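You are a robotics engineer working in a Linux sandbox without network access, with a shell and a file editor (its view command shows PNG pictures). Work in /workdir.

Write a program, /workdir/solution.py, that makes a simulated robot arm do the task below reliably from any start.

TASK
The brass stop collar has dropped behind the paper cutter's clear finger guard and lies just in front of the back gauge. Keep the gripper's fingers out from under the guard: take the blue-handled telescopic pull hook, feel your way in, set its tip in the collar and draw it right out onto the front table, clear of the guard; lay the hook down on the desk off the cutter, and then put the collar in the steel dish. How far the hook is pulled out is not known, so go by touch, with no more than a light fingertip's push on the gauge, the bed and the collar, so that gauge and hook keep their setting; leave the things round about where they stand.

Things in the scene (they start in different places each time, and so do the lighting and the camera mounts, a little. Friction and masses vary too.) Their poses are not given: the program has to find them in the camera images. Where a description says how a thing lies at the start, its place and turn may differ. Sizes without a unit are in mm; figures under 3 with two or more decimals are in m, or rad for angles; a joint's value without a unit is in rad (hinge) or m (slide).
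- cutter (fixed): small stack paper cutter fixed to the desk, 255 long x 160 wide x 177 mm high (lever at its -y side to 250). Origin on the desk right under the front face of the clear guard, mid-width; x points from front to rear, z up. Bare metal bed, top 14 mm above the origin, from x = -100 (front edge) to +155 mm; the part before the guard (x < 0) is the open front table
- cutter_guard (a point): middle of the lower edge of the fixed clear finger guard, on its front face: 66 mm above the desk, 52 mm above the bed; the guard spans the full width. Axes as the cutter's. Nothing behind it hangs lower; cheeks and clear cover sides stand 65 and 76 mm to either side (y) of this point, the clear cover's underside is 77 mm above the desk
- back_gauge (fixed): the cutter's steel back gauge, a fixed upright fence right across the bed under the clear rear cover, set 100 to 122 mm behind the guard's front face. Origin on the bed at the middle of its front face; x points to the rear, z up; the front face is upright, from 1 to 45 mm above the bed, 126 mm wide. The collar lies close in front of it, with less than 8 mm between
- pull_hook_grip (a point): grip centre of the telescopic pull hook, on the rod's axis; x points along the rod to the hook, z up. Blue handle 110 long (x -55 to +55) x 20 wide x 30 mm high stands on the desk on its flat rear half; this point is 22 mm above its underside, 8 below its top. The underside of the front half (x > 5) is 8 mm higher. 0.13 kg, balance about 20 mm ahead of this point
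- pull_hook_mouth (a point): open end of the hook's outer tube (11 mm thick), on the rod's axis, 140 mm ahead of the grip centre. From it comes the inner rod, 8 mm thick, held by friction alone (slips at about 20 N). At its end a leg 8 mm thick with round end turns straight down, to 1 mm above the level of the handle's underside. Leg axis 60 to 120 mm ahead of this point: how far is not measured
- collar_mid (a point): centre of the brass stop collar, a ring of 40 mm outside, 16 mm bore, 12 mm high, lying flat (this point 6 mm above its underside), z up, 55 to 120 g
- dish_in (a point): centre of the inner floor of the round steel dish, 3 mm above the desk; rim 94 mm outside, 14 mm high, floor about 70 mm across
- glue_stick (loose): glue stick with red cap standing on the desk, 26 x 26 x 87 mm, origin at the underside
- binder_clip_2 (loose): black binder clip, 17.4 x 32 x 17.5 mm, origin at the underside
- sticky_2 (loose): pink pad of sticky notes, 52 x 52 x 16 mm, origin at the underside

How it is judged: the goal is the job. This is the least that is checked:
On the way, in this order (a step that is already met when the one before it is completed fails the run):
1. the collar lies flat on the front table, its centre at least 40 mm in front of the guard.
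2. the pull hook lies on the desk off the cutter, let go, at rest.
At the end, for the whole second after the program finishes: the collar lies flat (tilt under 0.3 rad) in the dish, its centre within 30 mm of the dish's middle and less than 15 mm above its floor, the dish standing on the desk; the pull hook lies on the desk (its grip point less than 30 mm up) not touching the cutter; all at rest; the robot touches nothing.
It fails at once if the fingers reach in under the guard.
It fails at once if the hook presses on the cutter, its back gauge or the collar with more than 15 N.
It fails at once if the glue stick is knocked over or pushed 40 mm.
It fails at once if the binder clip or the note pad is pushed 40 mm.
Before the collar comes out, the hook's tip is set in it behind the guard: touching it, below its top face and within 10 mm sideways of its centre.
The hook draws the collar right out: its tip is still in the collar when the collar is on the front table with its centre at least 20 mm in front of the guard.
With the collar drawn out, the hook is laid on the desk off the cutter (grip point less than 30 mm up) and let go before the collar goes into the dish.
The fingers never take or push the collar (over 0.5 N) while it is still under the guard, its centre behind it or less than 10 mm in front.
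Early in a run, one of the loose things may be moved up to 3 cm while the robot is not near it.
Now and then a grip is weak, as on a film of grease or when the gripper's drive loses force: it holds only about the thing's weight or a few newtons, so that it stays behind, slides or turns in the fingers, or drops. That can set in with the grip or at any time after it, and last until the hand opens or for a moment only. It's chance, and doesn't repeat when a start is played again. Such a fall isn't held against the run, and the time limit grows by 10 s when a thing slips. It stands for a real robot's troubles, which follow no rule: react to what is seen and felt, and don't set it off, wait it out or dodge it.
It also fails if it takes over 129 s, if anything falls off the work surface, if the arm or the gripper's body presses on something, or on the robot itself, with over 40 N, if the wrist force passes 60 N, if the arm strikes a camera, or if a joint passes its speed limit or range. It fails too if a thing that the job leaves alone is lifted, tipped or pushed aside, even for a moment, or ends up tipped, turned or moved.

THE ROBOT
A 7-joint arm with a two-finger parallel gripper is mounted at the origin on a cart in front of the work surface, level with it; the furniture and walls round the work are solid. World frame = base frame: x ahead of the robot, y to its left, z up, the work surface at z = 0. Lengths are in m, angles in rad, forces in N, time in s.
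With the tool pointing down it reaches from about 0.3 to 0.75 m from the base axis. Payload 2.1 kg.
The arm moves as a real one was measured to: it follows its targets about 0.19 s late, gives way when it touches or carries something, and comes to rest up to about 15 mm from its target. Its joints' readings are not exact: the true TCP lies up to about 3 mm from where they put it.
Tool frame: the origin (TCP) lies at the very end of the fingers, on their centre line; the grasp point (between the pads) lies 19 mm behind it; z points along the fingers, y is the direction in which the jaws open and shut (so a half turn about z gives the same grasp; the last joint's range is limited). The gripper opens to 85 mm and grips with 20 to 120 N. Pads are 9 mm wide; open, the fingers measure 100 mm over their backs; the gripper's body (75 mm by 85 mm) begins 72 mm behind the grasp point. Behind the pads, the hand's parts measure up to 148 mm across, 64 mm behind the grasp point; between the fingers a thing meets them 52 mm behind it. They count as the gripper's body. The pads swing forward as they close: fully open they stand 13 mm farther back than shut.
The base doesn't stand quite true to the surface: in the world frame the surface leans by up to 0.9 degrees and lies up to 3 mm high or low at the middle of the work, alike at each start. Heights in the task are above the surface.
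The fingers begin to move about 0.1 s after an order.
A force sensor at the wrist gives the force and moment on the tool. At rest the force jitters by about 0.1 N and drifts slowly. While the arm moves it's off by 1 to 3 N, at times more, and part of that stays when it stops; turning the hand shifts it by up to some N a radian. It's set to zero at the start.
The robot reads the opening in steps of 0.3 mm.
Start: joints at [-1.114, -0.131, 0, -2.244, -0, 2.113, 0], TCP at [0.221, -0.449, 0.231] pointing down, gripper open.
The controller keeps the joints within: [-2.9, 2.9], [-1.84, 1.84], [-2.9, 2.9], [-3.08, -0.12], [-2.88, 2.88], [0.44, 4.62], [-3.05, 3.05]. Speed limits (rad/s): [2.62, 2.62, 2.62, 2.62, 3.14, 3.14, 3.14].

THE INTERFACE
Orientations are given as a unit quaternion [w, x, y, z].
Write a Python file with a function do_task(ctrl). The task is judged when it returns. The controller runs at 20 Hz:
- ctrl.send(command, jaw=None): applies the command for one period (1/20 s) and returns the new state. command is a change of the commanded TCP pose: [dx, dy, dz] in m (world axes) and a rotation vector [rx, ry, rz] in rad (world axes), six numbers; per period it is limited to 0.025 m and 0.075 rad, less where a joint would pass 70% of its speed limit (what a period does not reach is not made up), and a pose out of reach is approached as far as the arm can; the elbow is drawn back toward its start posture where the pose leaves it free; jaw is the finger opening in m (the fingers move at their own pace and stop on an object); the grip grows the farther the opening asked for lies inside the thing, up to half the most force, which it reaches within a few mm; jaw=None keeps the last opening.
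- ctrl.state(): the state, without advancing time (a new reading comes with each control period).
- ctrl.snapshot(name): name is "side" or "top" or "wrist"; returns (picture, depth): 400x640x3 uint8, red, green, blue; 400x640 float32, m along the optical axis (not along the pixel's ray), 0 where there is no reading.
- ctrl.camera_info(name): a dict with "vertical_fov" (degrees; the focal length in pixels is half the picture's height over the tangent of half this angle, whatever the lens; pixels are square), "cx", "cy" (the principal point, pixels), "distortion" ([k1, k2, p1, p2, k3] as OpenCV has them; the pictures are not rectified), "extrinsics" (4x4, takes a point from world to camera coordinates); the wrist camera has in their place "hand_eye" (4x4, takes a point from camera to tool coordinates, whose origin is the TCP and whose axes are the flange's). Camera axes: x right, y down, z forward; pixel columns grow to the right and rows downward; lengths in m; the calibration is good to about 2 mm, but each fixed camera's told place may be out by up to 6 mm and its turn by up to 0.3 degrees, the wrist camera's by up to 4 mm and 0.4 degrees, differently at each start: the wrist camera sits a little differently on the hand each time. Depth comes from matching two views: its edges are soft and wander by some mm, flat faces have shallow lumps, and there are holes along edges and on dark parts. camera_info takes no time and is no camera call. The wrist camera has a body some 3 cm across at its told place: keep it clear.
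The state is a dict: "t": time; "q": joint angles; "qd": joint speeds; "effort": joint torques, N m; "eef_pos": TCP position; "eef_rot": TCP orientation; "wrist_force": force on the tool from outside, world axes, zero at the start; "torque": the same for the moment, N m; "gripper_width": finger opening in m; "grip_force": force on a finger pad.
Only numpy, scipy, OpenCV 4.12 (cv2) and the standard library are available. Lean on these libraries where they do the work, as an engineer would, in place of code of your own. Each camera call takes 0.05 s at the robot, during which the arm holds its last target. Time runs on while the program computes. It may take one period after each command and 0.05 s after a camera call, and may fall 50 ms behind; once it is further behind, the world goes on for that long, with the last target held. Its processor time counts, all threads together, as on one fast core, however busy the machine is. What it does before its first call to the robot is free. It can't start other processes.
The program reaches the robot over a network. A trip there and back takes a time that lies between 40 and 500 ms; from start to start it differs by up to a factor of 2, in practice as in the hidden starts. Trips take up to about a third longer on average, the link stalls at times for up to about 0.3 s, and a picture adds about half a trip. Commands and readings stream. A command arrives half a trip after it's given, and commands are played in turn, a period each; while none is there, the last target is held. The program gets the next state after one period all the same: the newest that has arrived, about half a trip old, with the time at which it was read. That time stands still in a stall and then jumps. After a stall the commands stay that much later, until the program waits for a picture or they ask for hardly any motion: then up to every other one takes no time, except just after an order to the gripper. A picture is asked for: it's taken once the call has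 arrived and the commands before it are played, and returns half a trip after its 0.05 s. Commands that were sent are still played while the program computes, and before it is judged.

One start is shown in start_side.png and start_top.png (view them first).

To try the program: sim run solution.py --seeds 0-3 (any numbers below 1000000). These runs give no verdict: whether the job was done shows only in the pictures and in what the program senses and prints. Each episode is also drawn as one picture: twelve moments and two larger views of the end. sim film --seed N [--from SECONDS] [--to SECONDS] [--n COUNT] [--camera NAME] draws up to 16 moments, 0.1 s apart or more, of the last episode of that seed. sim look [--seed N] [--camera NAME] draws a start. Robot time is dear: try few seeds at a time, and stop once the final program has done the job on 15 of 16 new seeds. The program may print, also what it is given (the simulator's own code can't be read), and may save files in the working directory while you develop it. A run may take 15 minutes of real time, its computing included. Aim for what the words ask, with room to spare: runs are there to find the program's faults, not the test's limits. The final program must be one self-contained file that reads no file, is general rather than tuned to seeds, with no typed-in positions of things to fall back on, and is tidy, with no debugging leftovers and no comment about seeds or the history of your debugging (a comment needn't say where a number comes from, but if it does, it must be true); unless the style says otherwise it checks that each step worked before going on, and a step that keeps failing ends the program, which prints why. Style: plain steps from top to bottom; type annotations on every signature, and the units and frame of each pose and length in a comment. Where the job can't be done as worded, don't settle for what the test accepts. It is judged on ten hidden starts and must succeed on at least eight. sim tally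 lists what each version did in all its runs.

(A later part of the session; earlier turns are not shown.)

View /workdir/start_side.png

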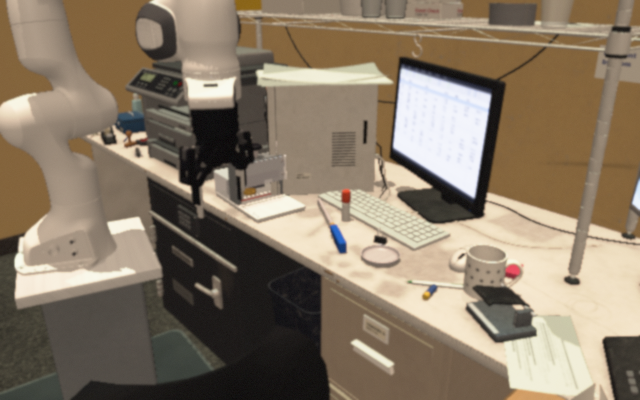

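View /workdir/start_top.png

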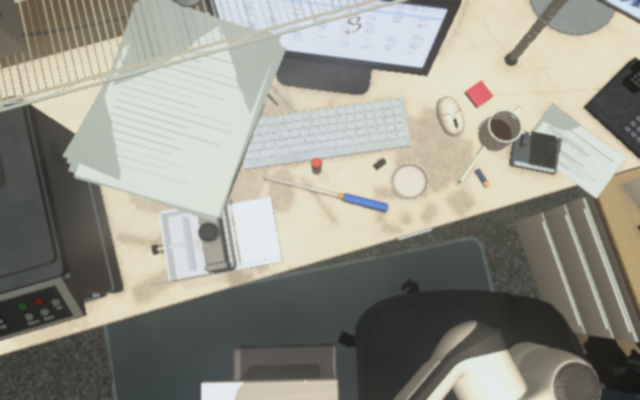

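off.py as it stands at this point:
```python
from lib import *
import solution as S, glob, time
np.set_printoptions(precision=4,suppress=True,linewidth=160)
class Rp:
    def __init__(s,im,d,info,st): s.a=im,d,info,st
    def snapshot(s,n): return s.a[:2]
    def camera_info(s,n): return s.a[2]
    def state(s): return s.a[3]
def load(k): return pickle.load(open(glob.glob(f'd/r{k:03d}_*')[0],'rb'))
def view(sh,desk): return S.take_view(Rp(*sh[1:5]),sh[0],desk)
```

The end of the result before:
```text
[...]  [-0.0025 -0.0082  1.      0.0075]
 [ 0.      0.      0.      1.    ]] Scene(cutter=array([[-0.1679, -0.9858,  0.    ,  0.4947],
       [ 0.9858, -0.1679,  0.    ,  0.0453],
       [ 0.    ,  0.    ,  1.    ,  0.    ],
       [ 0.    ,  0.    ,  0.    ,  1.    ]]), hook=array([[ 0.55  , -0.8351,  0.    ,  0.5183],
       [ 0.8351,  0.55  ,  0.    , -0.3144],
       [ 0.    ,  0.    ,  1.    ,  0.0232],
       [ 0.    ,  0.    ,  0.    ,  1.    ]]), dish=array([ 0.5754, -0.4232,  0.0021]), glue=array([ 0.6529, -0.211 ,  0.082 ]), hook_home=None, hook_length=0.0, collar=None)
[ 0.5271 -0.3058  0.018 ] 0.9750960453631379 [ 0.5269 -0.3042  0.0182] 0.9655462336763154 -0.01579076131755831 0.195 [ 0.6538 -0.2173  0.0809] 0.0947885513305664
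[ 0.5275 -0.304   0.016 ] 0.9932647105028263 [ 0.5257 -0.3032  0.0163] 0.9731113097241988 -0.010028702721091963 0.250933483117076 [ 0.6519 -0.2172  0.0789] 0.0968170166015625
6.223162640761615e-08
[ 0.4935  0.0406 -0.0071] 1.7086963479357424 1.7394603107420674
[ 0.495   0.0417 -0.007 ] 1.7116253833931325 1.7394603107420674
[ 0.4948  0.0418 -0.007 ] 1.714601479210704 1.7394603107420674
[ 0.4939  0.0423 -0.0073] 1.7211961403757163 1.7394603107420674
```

```bash
cd /workdir; cat > go.sh <<'E'
cat solution.py wrap.txt > dev.py; sim run dev.py --seeds $1
E
sh go.sh 0
```

```text
seed 0: stopped at 139.01 s: out of time (139.01 s, 1.32 s of it while the program computed)
  peaks (forces smoothed over 0.04 s; joint_speed as a share of its limit): {'wrist_N': 15.31, 'joint_speed': 0.49}
  printed:
     15.4 s  hook in the hand: tip moved by [ 2.5 -2.6  1. ] mm
     19.7 s  hook in the hand: tip moved by [-0.  -0.4 -0.1] mm
     19.7 s  collar at [80.5 26.3 20.3] mm in the cutter frame
     27.3 s  felt the bed -0.2 mm from where it was seen
     29.4 s  hook in the hand: tip moved by [-0.   0.1  0.4] mm
     40.3 s  felt the gauge with the leg 29.7 mm behind the collar's centre
     43.8 s  hook in the hand: tip moved by [ 0.   0.4 -0.1] mm
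     48.4 s  the tip came to rest at [ 7.2  0.2 -0.6] mm from the bed under the collar
     57.0 s  hook in the hand: tip moved by [-0.  -0.1  0. ] mm
     61.1 s  hook in the hand: tip moved by [ 0.  -0.7 -0. ] mm
     61.1 s  the collar is not to be seen on the bed; trying again
     62.8 s  hook in the hand: tip moved by [ 0.   0.2 -0. ] mm
     62.8 s  collar at [-60.   28.   20.8] mm in the cutter frame
     74.4 s  the collar is out and the hook lies on the desk
     83.1 s  the fingers touched down -3.0 mm above the collar's underside
     86.4 s  the fingers closed to 35 mm; looking for the collar
     90.1 s  collar at [-96.6 401.6  11.5] mm from the middle of the dish's floor
     95.7 s  the fingers touched down -2.4 mm above the collar's underside
     98.7 s  the fingers closed to 35 mm; looking for the collar
    102.1 s  collar at [-94.7 402.6  11.6] mm from the middle of the dish's floor
    106.4 s  the fingers touched down -2.5 mm above the collar's underside
    109.4 s  the fingers closed to 35 mm; looking for the collar
    112.8 s  collar at [-94.2 401.4  11.5] mm from the middle of the dish's floor
    118.2 s  the fingers touched down -2.4 mm above the collar's underside
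    d/r000_1256.pkl
seed 0 drawn, picture: /workdir/pics/film_3_0.png
1 run
```

View /workdir/pics/film_3_0.png

```bash
cd /workdir; cat > show.py <<'E'
from off import *
import sys
def traces(k,t0=0,t1=999,fn='m.png'):
    log,sh=load(k);log=[l for l in log if t0<=l[0]['t']<=t1];t=np.array([l[0]['t'] for l in log]);g=lambda k:np.array([l[0][k] for l in log])
    C=sh[-1][5]['cutter'];H=np.array([S.inv(C)@S.inv(l[3])@Tof(l[0])@l[2] for l in log]);G=np.array([S.inv(C)@l[1] for l in log])
    E=np.array([S.difference(h,x) for h,x in zip(H,G)])
    plot([('err mm',t,(E[:,:3]*1e3).clip(-8,8)),('rot',t,np.degrees(E[:,3:]).clip(-2,2)),('x',t,np.c_[H[:,0,3],G[:,0,3]].clip(-.3,.2)),('z',t,np.c_[H[:,2,3],G[:,2,3]].clip(0,.045)),('F',t,g('wrist_force')-np.median(g('wrist_force'),0)),('M',t,(g('torque')-np.median(g('torque'),0)).clip(-1,1)),('bias',t,np.array([l[4][:3] for l in log])),('w',t,np.c_[g('gripper_width')*1e3,g('grip_force')])],fn)
def shots(k,idx=None,fn='m2.png',cols=3):
    log,sh=load(k);ims=[]
    for i in (idx or range(len(sh))):
        im=np.ascontiguousarray(sh[i][1][...,::-1]);cv2.putText(im,f'{i} {sh[i][4]["t"]:.1f}',(5,390),0,.7,(0,255,0),2);ims.append(im)
    while len(ims)%cols:ims.append(ims[0]*0)
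    cv2.imwrite(fn,np.vstack([np.hstack(ims[i:i+cols]) for i in range(0,len(ims),cols)]))
E
python3 -c "
from show import *
traces(0,0,90);shots(0,range(1,13))"
```

View /workdir/m.png

View /workdir/m2.png

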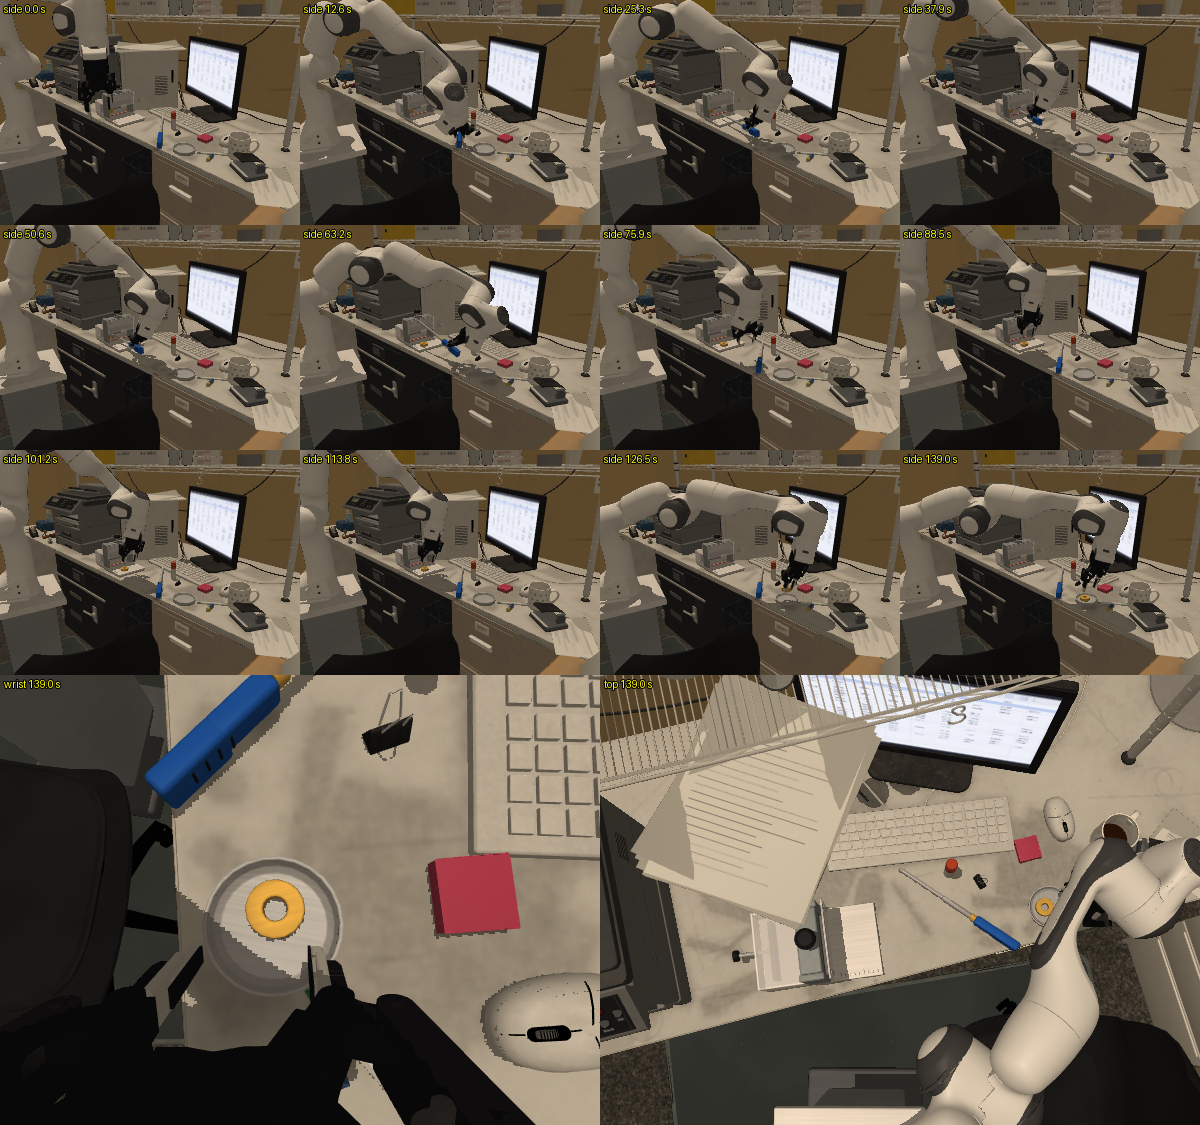

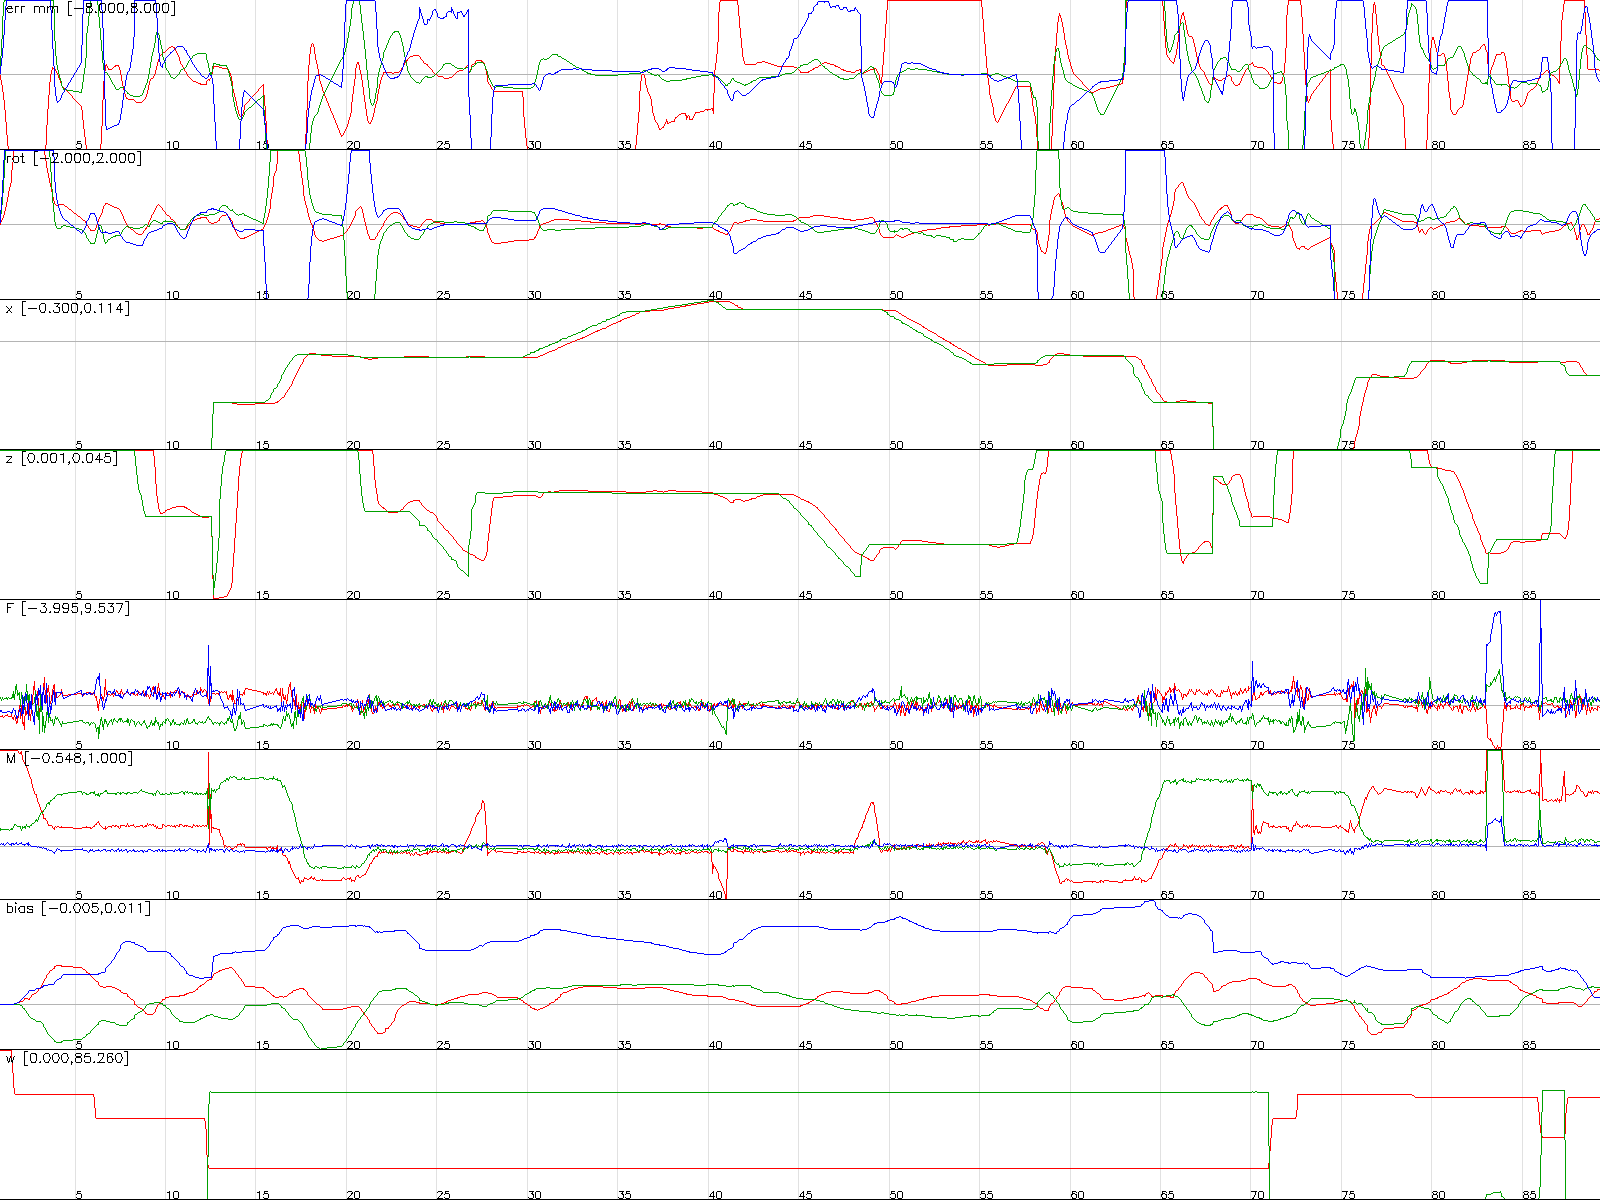

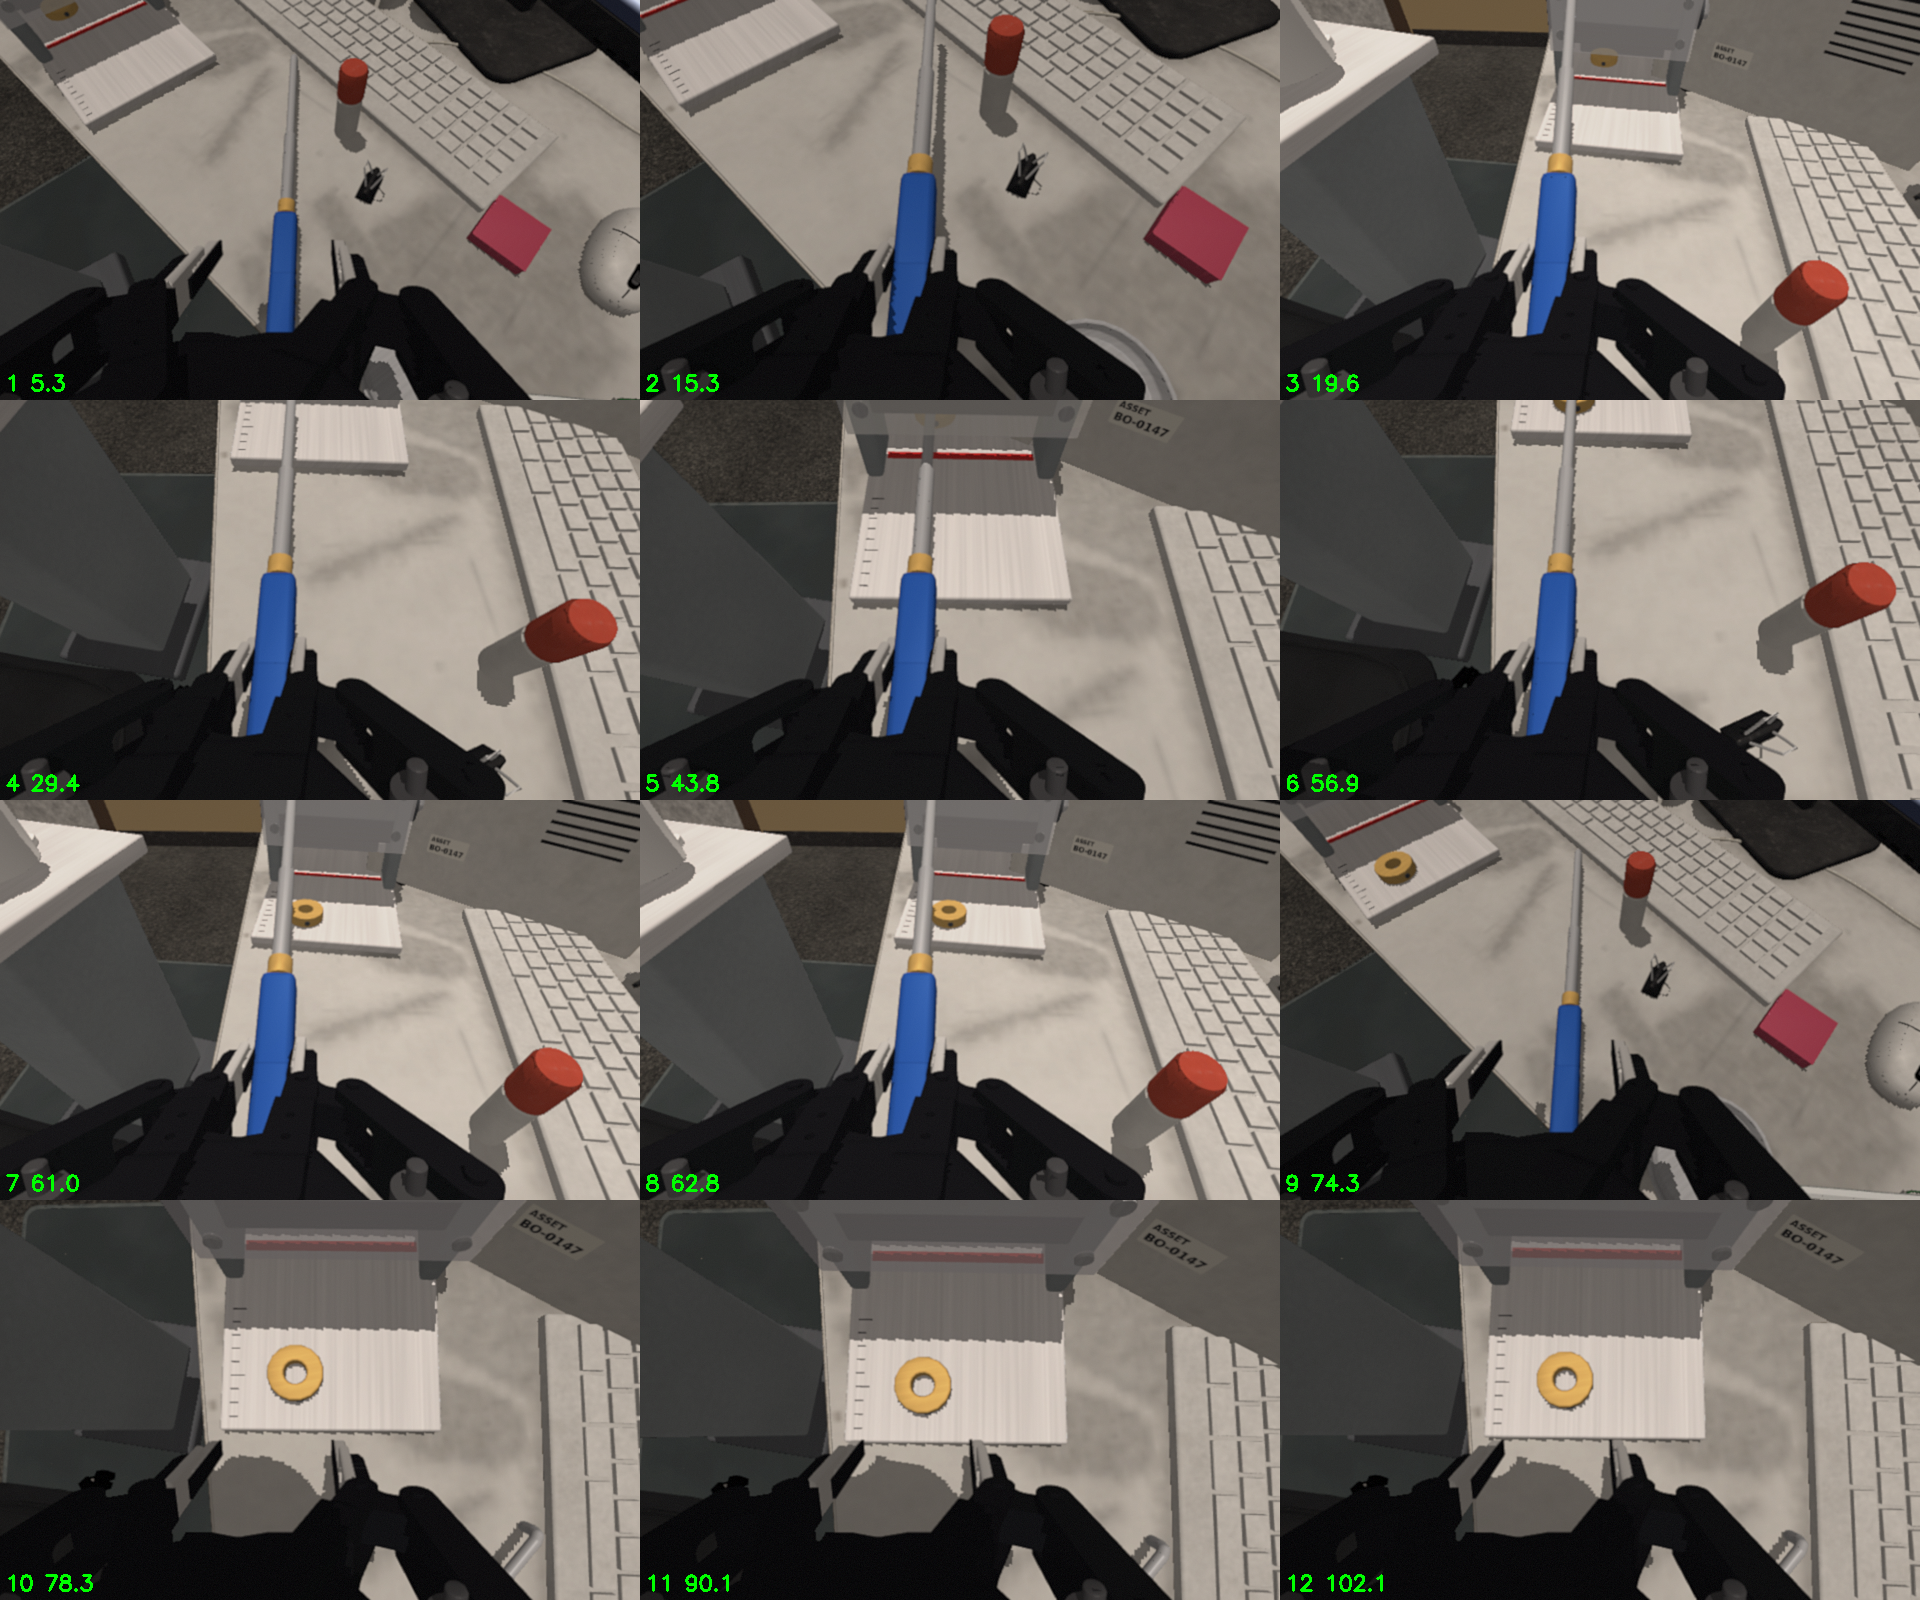

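```bash
cd /workdir; python3 - <<'E'
from show import *
log,sh=load(0);desk=log[0][3];C=sh[-1][5]['cutter']
ims=[]
for i in (3,7,10):
    v=view(sh[i],desk);P=S.carry(S.inv(C),v.points)
    x,y,z=np.moveaxis(P,-1,0)
    m=v.coloured((14,95,25),(32,255,255))&(x>-.11)&(x<.14)&(np.abs(y)<.08)&(z>.01)&(z<.034)
    b=S.blobs(m,30)[0];r,c=np.nonzero(b);r0,c0=int(r.mean()),int(c.mean());sl=np.s_[r0-30:r0+30,c0-40:c0+40]
    print(i,b.sum(),S.carry(S.inv(C),v.eye),np.percentile(P[b],[2,50,98],axis=0),np.percentile(v.hsv[b],[5,50,95],axis=0))
    if i==3:
        for rr in range(r0-10,r0+12):print(rr,(P[rr,c0+5]*1e3).round(1),v.hsv[rr,c0+5],b[rr,c0+5])
    xm=np.median(x[b]);pl=np.full((60*7,80*7,3),255,np.uint8)
    for p in P[b]:cv2.circle(pl,(int(280-(p[1]-y[b].mean())*7e3),int(210-(p[0]-xm)*7e3)),2,cm(np.array([[p[2]]]),.012,.03)[0,0].tolist(),-1)
    ims.append(np.hstack([cv2.resize(a[sl],None,fx=7,fy=7,interpolation=0) for a in (sh[i][1][...,::-1],cm(np.nan_to_num(x),xm-.03,xm+.05,np.isfinite(x)))]+[pl]))
cv2.imwrite('m.png',np.vstack(ims))
t=np.array([l[0]['t'] for l in log]);
for l in log:
    s=l[0]
    if 11.9<s['t']<12.7 or 85.5<s['t']<86.5 or 120.5<s['t']<122.: print(round(s['t'],2),round(s['gripper_width']*1e3,1),round(s['grip_force'],1),s['wrist_force'].round(1))
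print([ (round(l[0]['t']),round(l[0]['gripper_width']*1e3,1),round(l[0]['grip_force'])) for l in log[::20] if l[0]['t']>80])
for i in (9,10,11):
    v=view(sh[i],desk);print(S.carry(S.inv(C),S.find_collar(v,lambda p:np.abs(p[...,2]-.015)<.03)))
E
```

View /workdir/m.png

```text
3 249 [-0.3642 -0.0169  0.2354] [[0.0726 0.0071 0.0168]
 [0.0769 0.0237 0.0242]
 [0.0862 0.0414 0.0323]] [[ 17.  114.4 104.4]
 [ 18.  144.  112. ]
 [ 19.  149.  115. ]]
50 [-0.  11.2 73.1] [ 17  53 124] False
51 [-0.9 11.2 72.3] [ 17  51 124] False
52 [-0.5 11.1 71.1] [ 16  50 123] False
53 [ 0.8 11.2 69.3] [ 18  48 122] False
54 [ 5.5 11.5 66. ] [ 16  55 121] False
55 [nan nan nan] [ 18 103 114] False
56 [65.5 16.1 35.8] [ 18 141 114] False
57 [78.7 17.1 28.2] [ 18 148 114] True
58 [76.6 16.9 27.8] [ 18 145 114] True
59 [77.3 16.9 26. ] [ 18 144 115] True
60 [75.1 16.7 25.6] [ 18 142 115] True
61 [75.5 16.7 24. ] [ 18 143 112] True
62 [74.5 16.5 23. ] [ 18 143 112] True
63 [75.5 16.6 21.1] [ 18 145 111] True
64 [74.7 16.5 20. ] [ 18 148 110] True
65 [75.  16.5 18.4] [ 18 146 112] True
66 [74.3 16.4 17.3] [ 18 122 113] True
67 [74.1 16.3 15.9] [ 17  62 115] False
68 [73.4 16.2 14.8] [ 13  26 117] False
69 [70.4 15.9 14.8] [ 15  22 118] False
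70 [67.2 15.7 15. ] [ 11  24 118] False
71 [64.2 15.4 15. ] [ 15  26 117] False
7 700 [-0.3636 -0.0101  0.2272] [[-0.081   0.0097  0.0176]
 [-0.0666  0.0256  0.0262]
 [-0.0301  0.0388  0.0288]] [[ 17.  114.  105. ]
 [ 18.  146.  184.5]
 [ 19.  149.  221. ]]
10 2085 [-0.0969  0.0072  0.2481] [[-0.0758  0.0063  0.0249]
 [-0.0578  0.0237  0.0296]
 [-0.0401  0.0412  0.0311]] [[ 17.  123.2 131.2]
 [ 18.  146.  221. ]
 [ 19.  150.  228. ]]
11.91 46.1 0.0 [ 2.4 -2.3  1.8]
11.96 46.1 0.0 [ 2.6 -2.3  1.5]
12.05 46.1 0.0 [ 2.2 -2.2  1.3]
12.1 46.1 0.0 [ 2.3 -2.3  1.4]
12.15 46.1 0.0 [ 2.5 -2.3  1.5]
12.19 43.5 0.0 [ 2.3 -2.3  1.4]
12.24 36.2 0.0 [ 2.2 -2.1  1.3]
12.29 28.7 0.0 [ 2.  -2.1  1.4]
12.34 21.5 0.0 [ 2.1 -1.9  1.9]
12.37 18.0 47.6 [ 1.2 -1.7  6. ]
12.42 17.7 60.9 [ 1.8 -2.   0.5]
12.47 17.7 61.4 [ 1.4 -2.   4.1]
12.52 17.7 61.1 [ 2.2 -2.1  1.1]
12.57 17.7 61.1 [ 2.1 -2.2  1.8]
12.62 17.7 61.1 [ 2.1 -2.5  1.9]
12.68 17.7 61.1 [ 2.1 -2.4  1.8]
85.54 58.0 0.0 [ 1.1 -0.5  0.7]
85.62 58.0 0.0 [ 1.  -0.5  0.8]
85.67 58.0 0.0 [ 1.  -0.5  0.7]
85.72 58.0 0.0 [ 0.9 -0.3  0.9]
85.78 58.0 0.0 [ 1.  -0.3  1. ]
85.79 58.0 0.0 [ 1.  -0.3  0.9]
85.79 58.0 0.0 [ 1.  -0.3  0.9]
85.84 58.0 0.0 [ 1.1 -0.4  0.5]
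85.89 53.4 0.0 [ 0.9 -0.2  0.4]
85.94 45.8 1.0 [-0.3 -1.2  2.2]
85.99 38.6 12.9 [ 0.8 -0.9 10.1]
86.12 35.4 61.8 [ 1.1 -0.2 -0. ]
86.14 35.4 61.8 [ 1.1 -0.2 -0.5]
86.14 35.4 61.8 [ 1.1 -0.2 -0.5]
86.14 35.4 61.8 [ 1.1 -0.2 -0.5]
86.14 35.4 61.8 [ 1.1 -0.2 -0.5]
86.14 35.4 61.8 [ 1.1 -0.2 -0.5]
86.28 35.4 61.8 [ 1.3 -0.  -0.2]
86.33 35.4 61.8 [ 1.1 -0.  -0.1]
86.38 35.4 61.8 [ 1.1 -0.4  0.1]
120.51 58.0 0.0 [ 1.  -0.4  0.7]
120.56 58.0 0.0 [ 0.9 -0.2  0.8]
120.61 58.0 0.0 [ 0.9 -0.4  0.8]
120.66 58.0 0.0 [ 1.  -0.5  0.8]
120.67 58.0 0.0 [ 0.9 -0.5  0.9]
120.72 58.0 0.0 [ 1.  -0.5  1. ]
120.78 58.0 0.0 [ 1.1 -0.5  0.7]
120.83 58.0 0.0 [ 0.8 -0.5  0.8]
120.88 58.0 0.0 [ 0.9 -0.5  1. ]
120.97 51.9 0.0 [ 0.8 -0.5  0.8]
121.02 44.7 0.0 [ 1.  -0.6  0.7]
121.07 37.4 23.0 [-1.8 -2.2 17.1]
121.08 35.4 54.2 [ 0.6 -1.2  2.2]
121.13 34.8 61.5 [ 1.3 -0.4  0.7]
121.18 34.8 61.5 [ 0.9 -0.5 -0.1]
121.23 34.8 61.5 [ 0.9 -0.5  0.1]
121.28 34.8 52.4 [ 0.2 -0.7  0.1]
121.36 37.4 12.4 [ 1.1 -0.5  0.5]
121.41 37.4 12.6 [ 1.  -0.3  0.3]
121.46 37.7 12.4 [1.  0.1 0.2]
121.53 37.7 10.9 [ 1.1 -0.2  0.5]
121.58 37.7 10.9 [ 0.9 -0.3  0.2]
121.62 37.7 10.9 [ 1.  -0.1  0.4]
121.67 37.7 10.9 [ 0.9 -0.2  0.3]
121.69 37.7 10.9 [ 1.  -0.2  0.3]
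121.74 37.7 10.9 [ 1.1 -0.1  0.4]
121.79 37.7 10.9 [ 1.1 -0.   0.3]
121.84 37.7 10.9 [1.1 0.  0.3]
121.89 37.7 11.0 [ 0.9 -0.   0.3]
121.89 37.7 11.0 [ 0.9 -0.   0.3]
121.93 37.7 11.0 [ 0.8 -0.1  0.3]
121.98 37.7 11.0 [ 0.9 -0.1  0.3]
[(80, 58.0, 0), (81, 58.0, 0), (82, 58.0, 0), (84, 58.0, 4), (85, 58.0, 0), (85, 58.0, 0), (86, 35.4, 62), (88, 57.4, 0), (89, 58.0, 0), (90, 58.0, 0), (91, 58.0, 0), (92, 58.0, 0), (94, 58.0, 0), (94, 58.0, 0), (95, 58.0, 0), (96, 58.0, 4), (98, 58.0, 0), (99, 35.1, 61), (99, 43.5, 0), (101, 58.0, 0), (102, 58.0, 0), (103, 58.0, 0), (104, 58.0, 0), (105, 58.0, 0), (106, 58.0, 2), (107, 58.0, 2), (108, 58.0, 0), (109, 35.4, 61), (110, 58.0, 0), (111, 58.0, 0), (113, 58.0, 0), (114, 58.0, 0), (115, 58.0, 0), (116, 58.0, 0), (117, 58.0, 0), (118, 58.0, 3), (119, 58.0, 0), (120, 58.0, 0), (121, 37.4, 12), (122, 37.7, 11), (123, 33.9, 62), (124, 33.9, 62), (125, 33.9, 61), (126, 33.9, 61), (128, 33.9, 61), (129, 33.9, 61), (130, 33.9, 61), (131, 33.9, 61), (132, 33.9, 61), (133, 33.9, 61), (134, 33.9, 61), (135, 53.9, 0), (136, 53.9, 0), (137, 53.9, 0), (138, 53.9, 0)]
[-0.0574  0.0268  0.0255]
[-0.0573  0.0246  0.0237]
[-0.0603  0.024   0.023 ]
```

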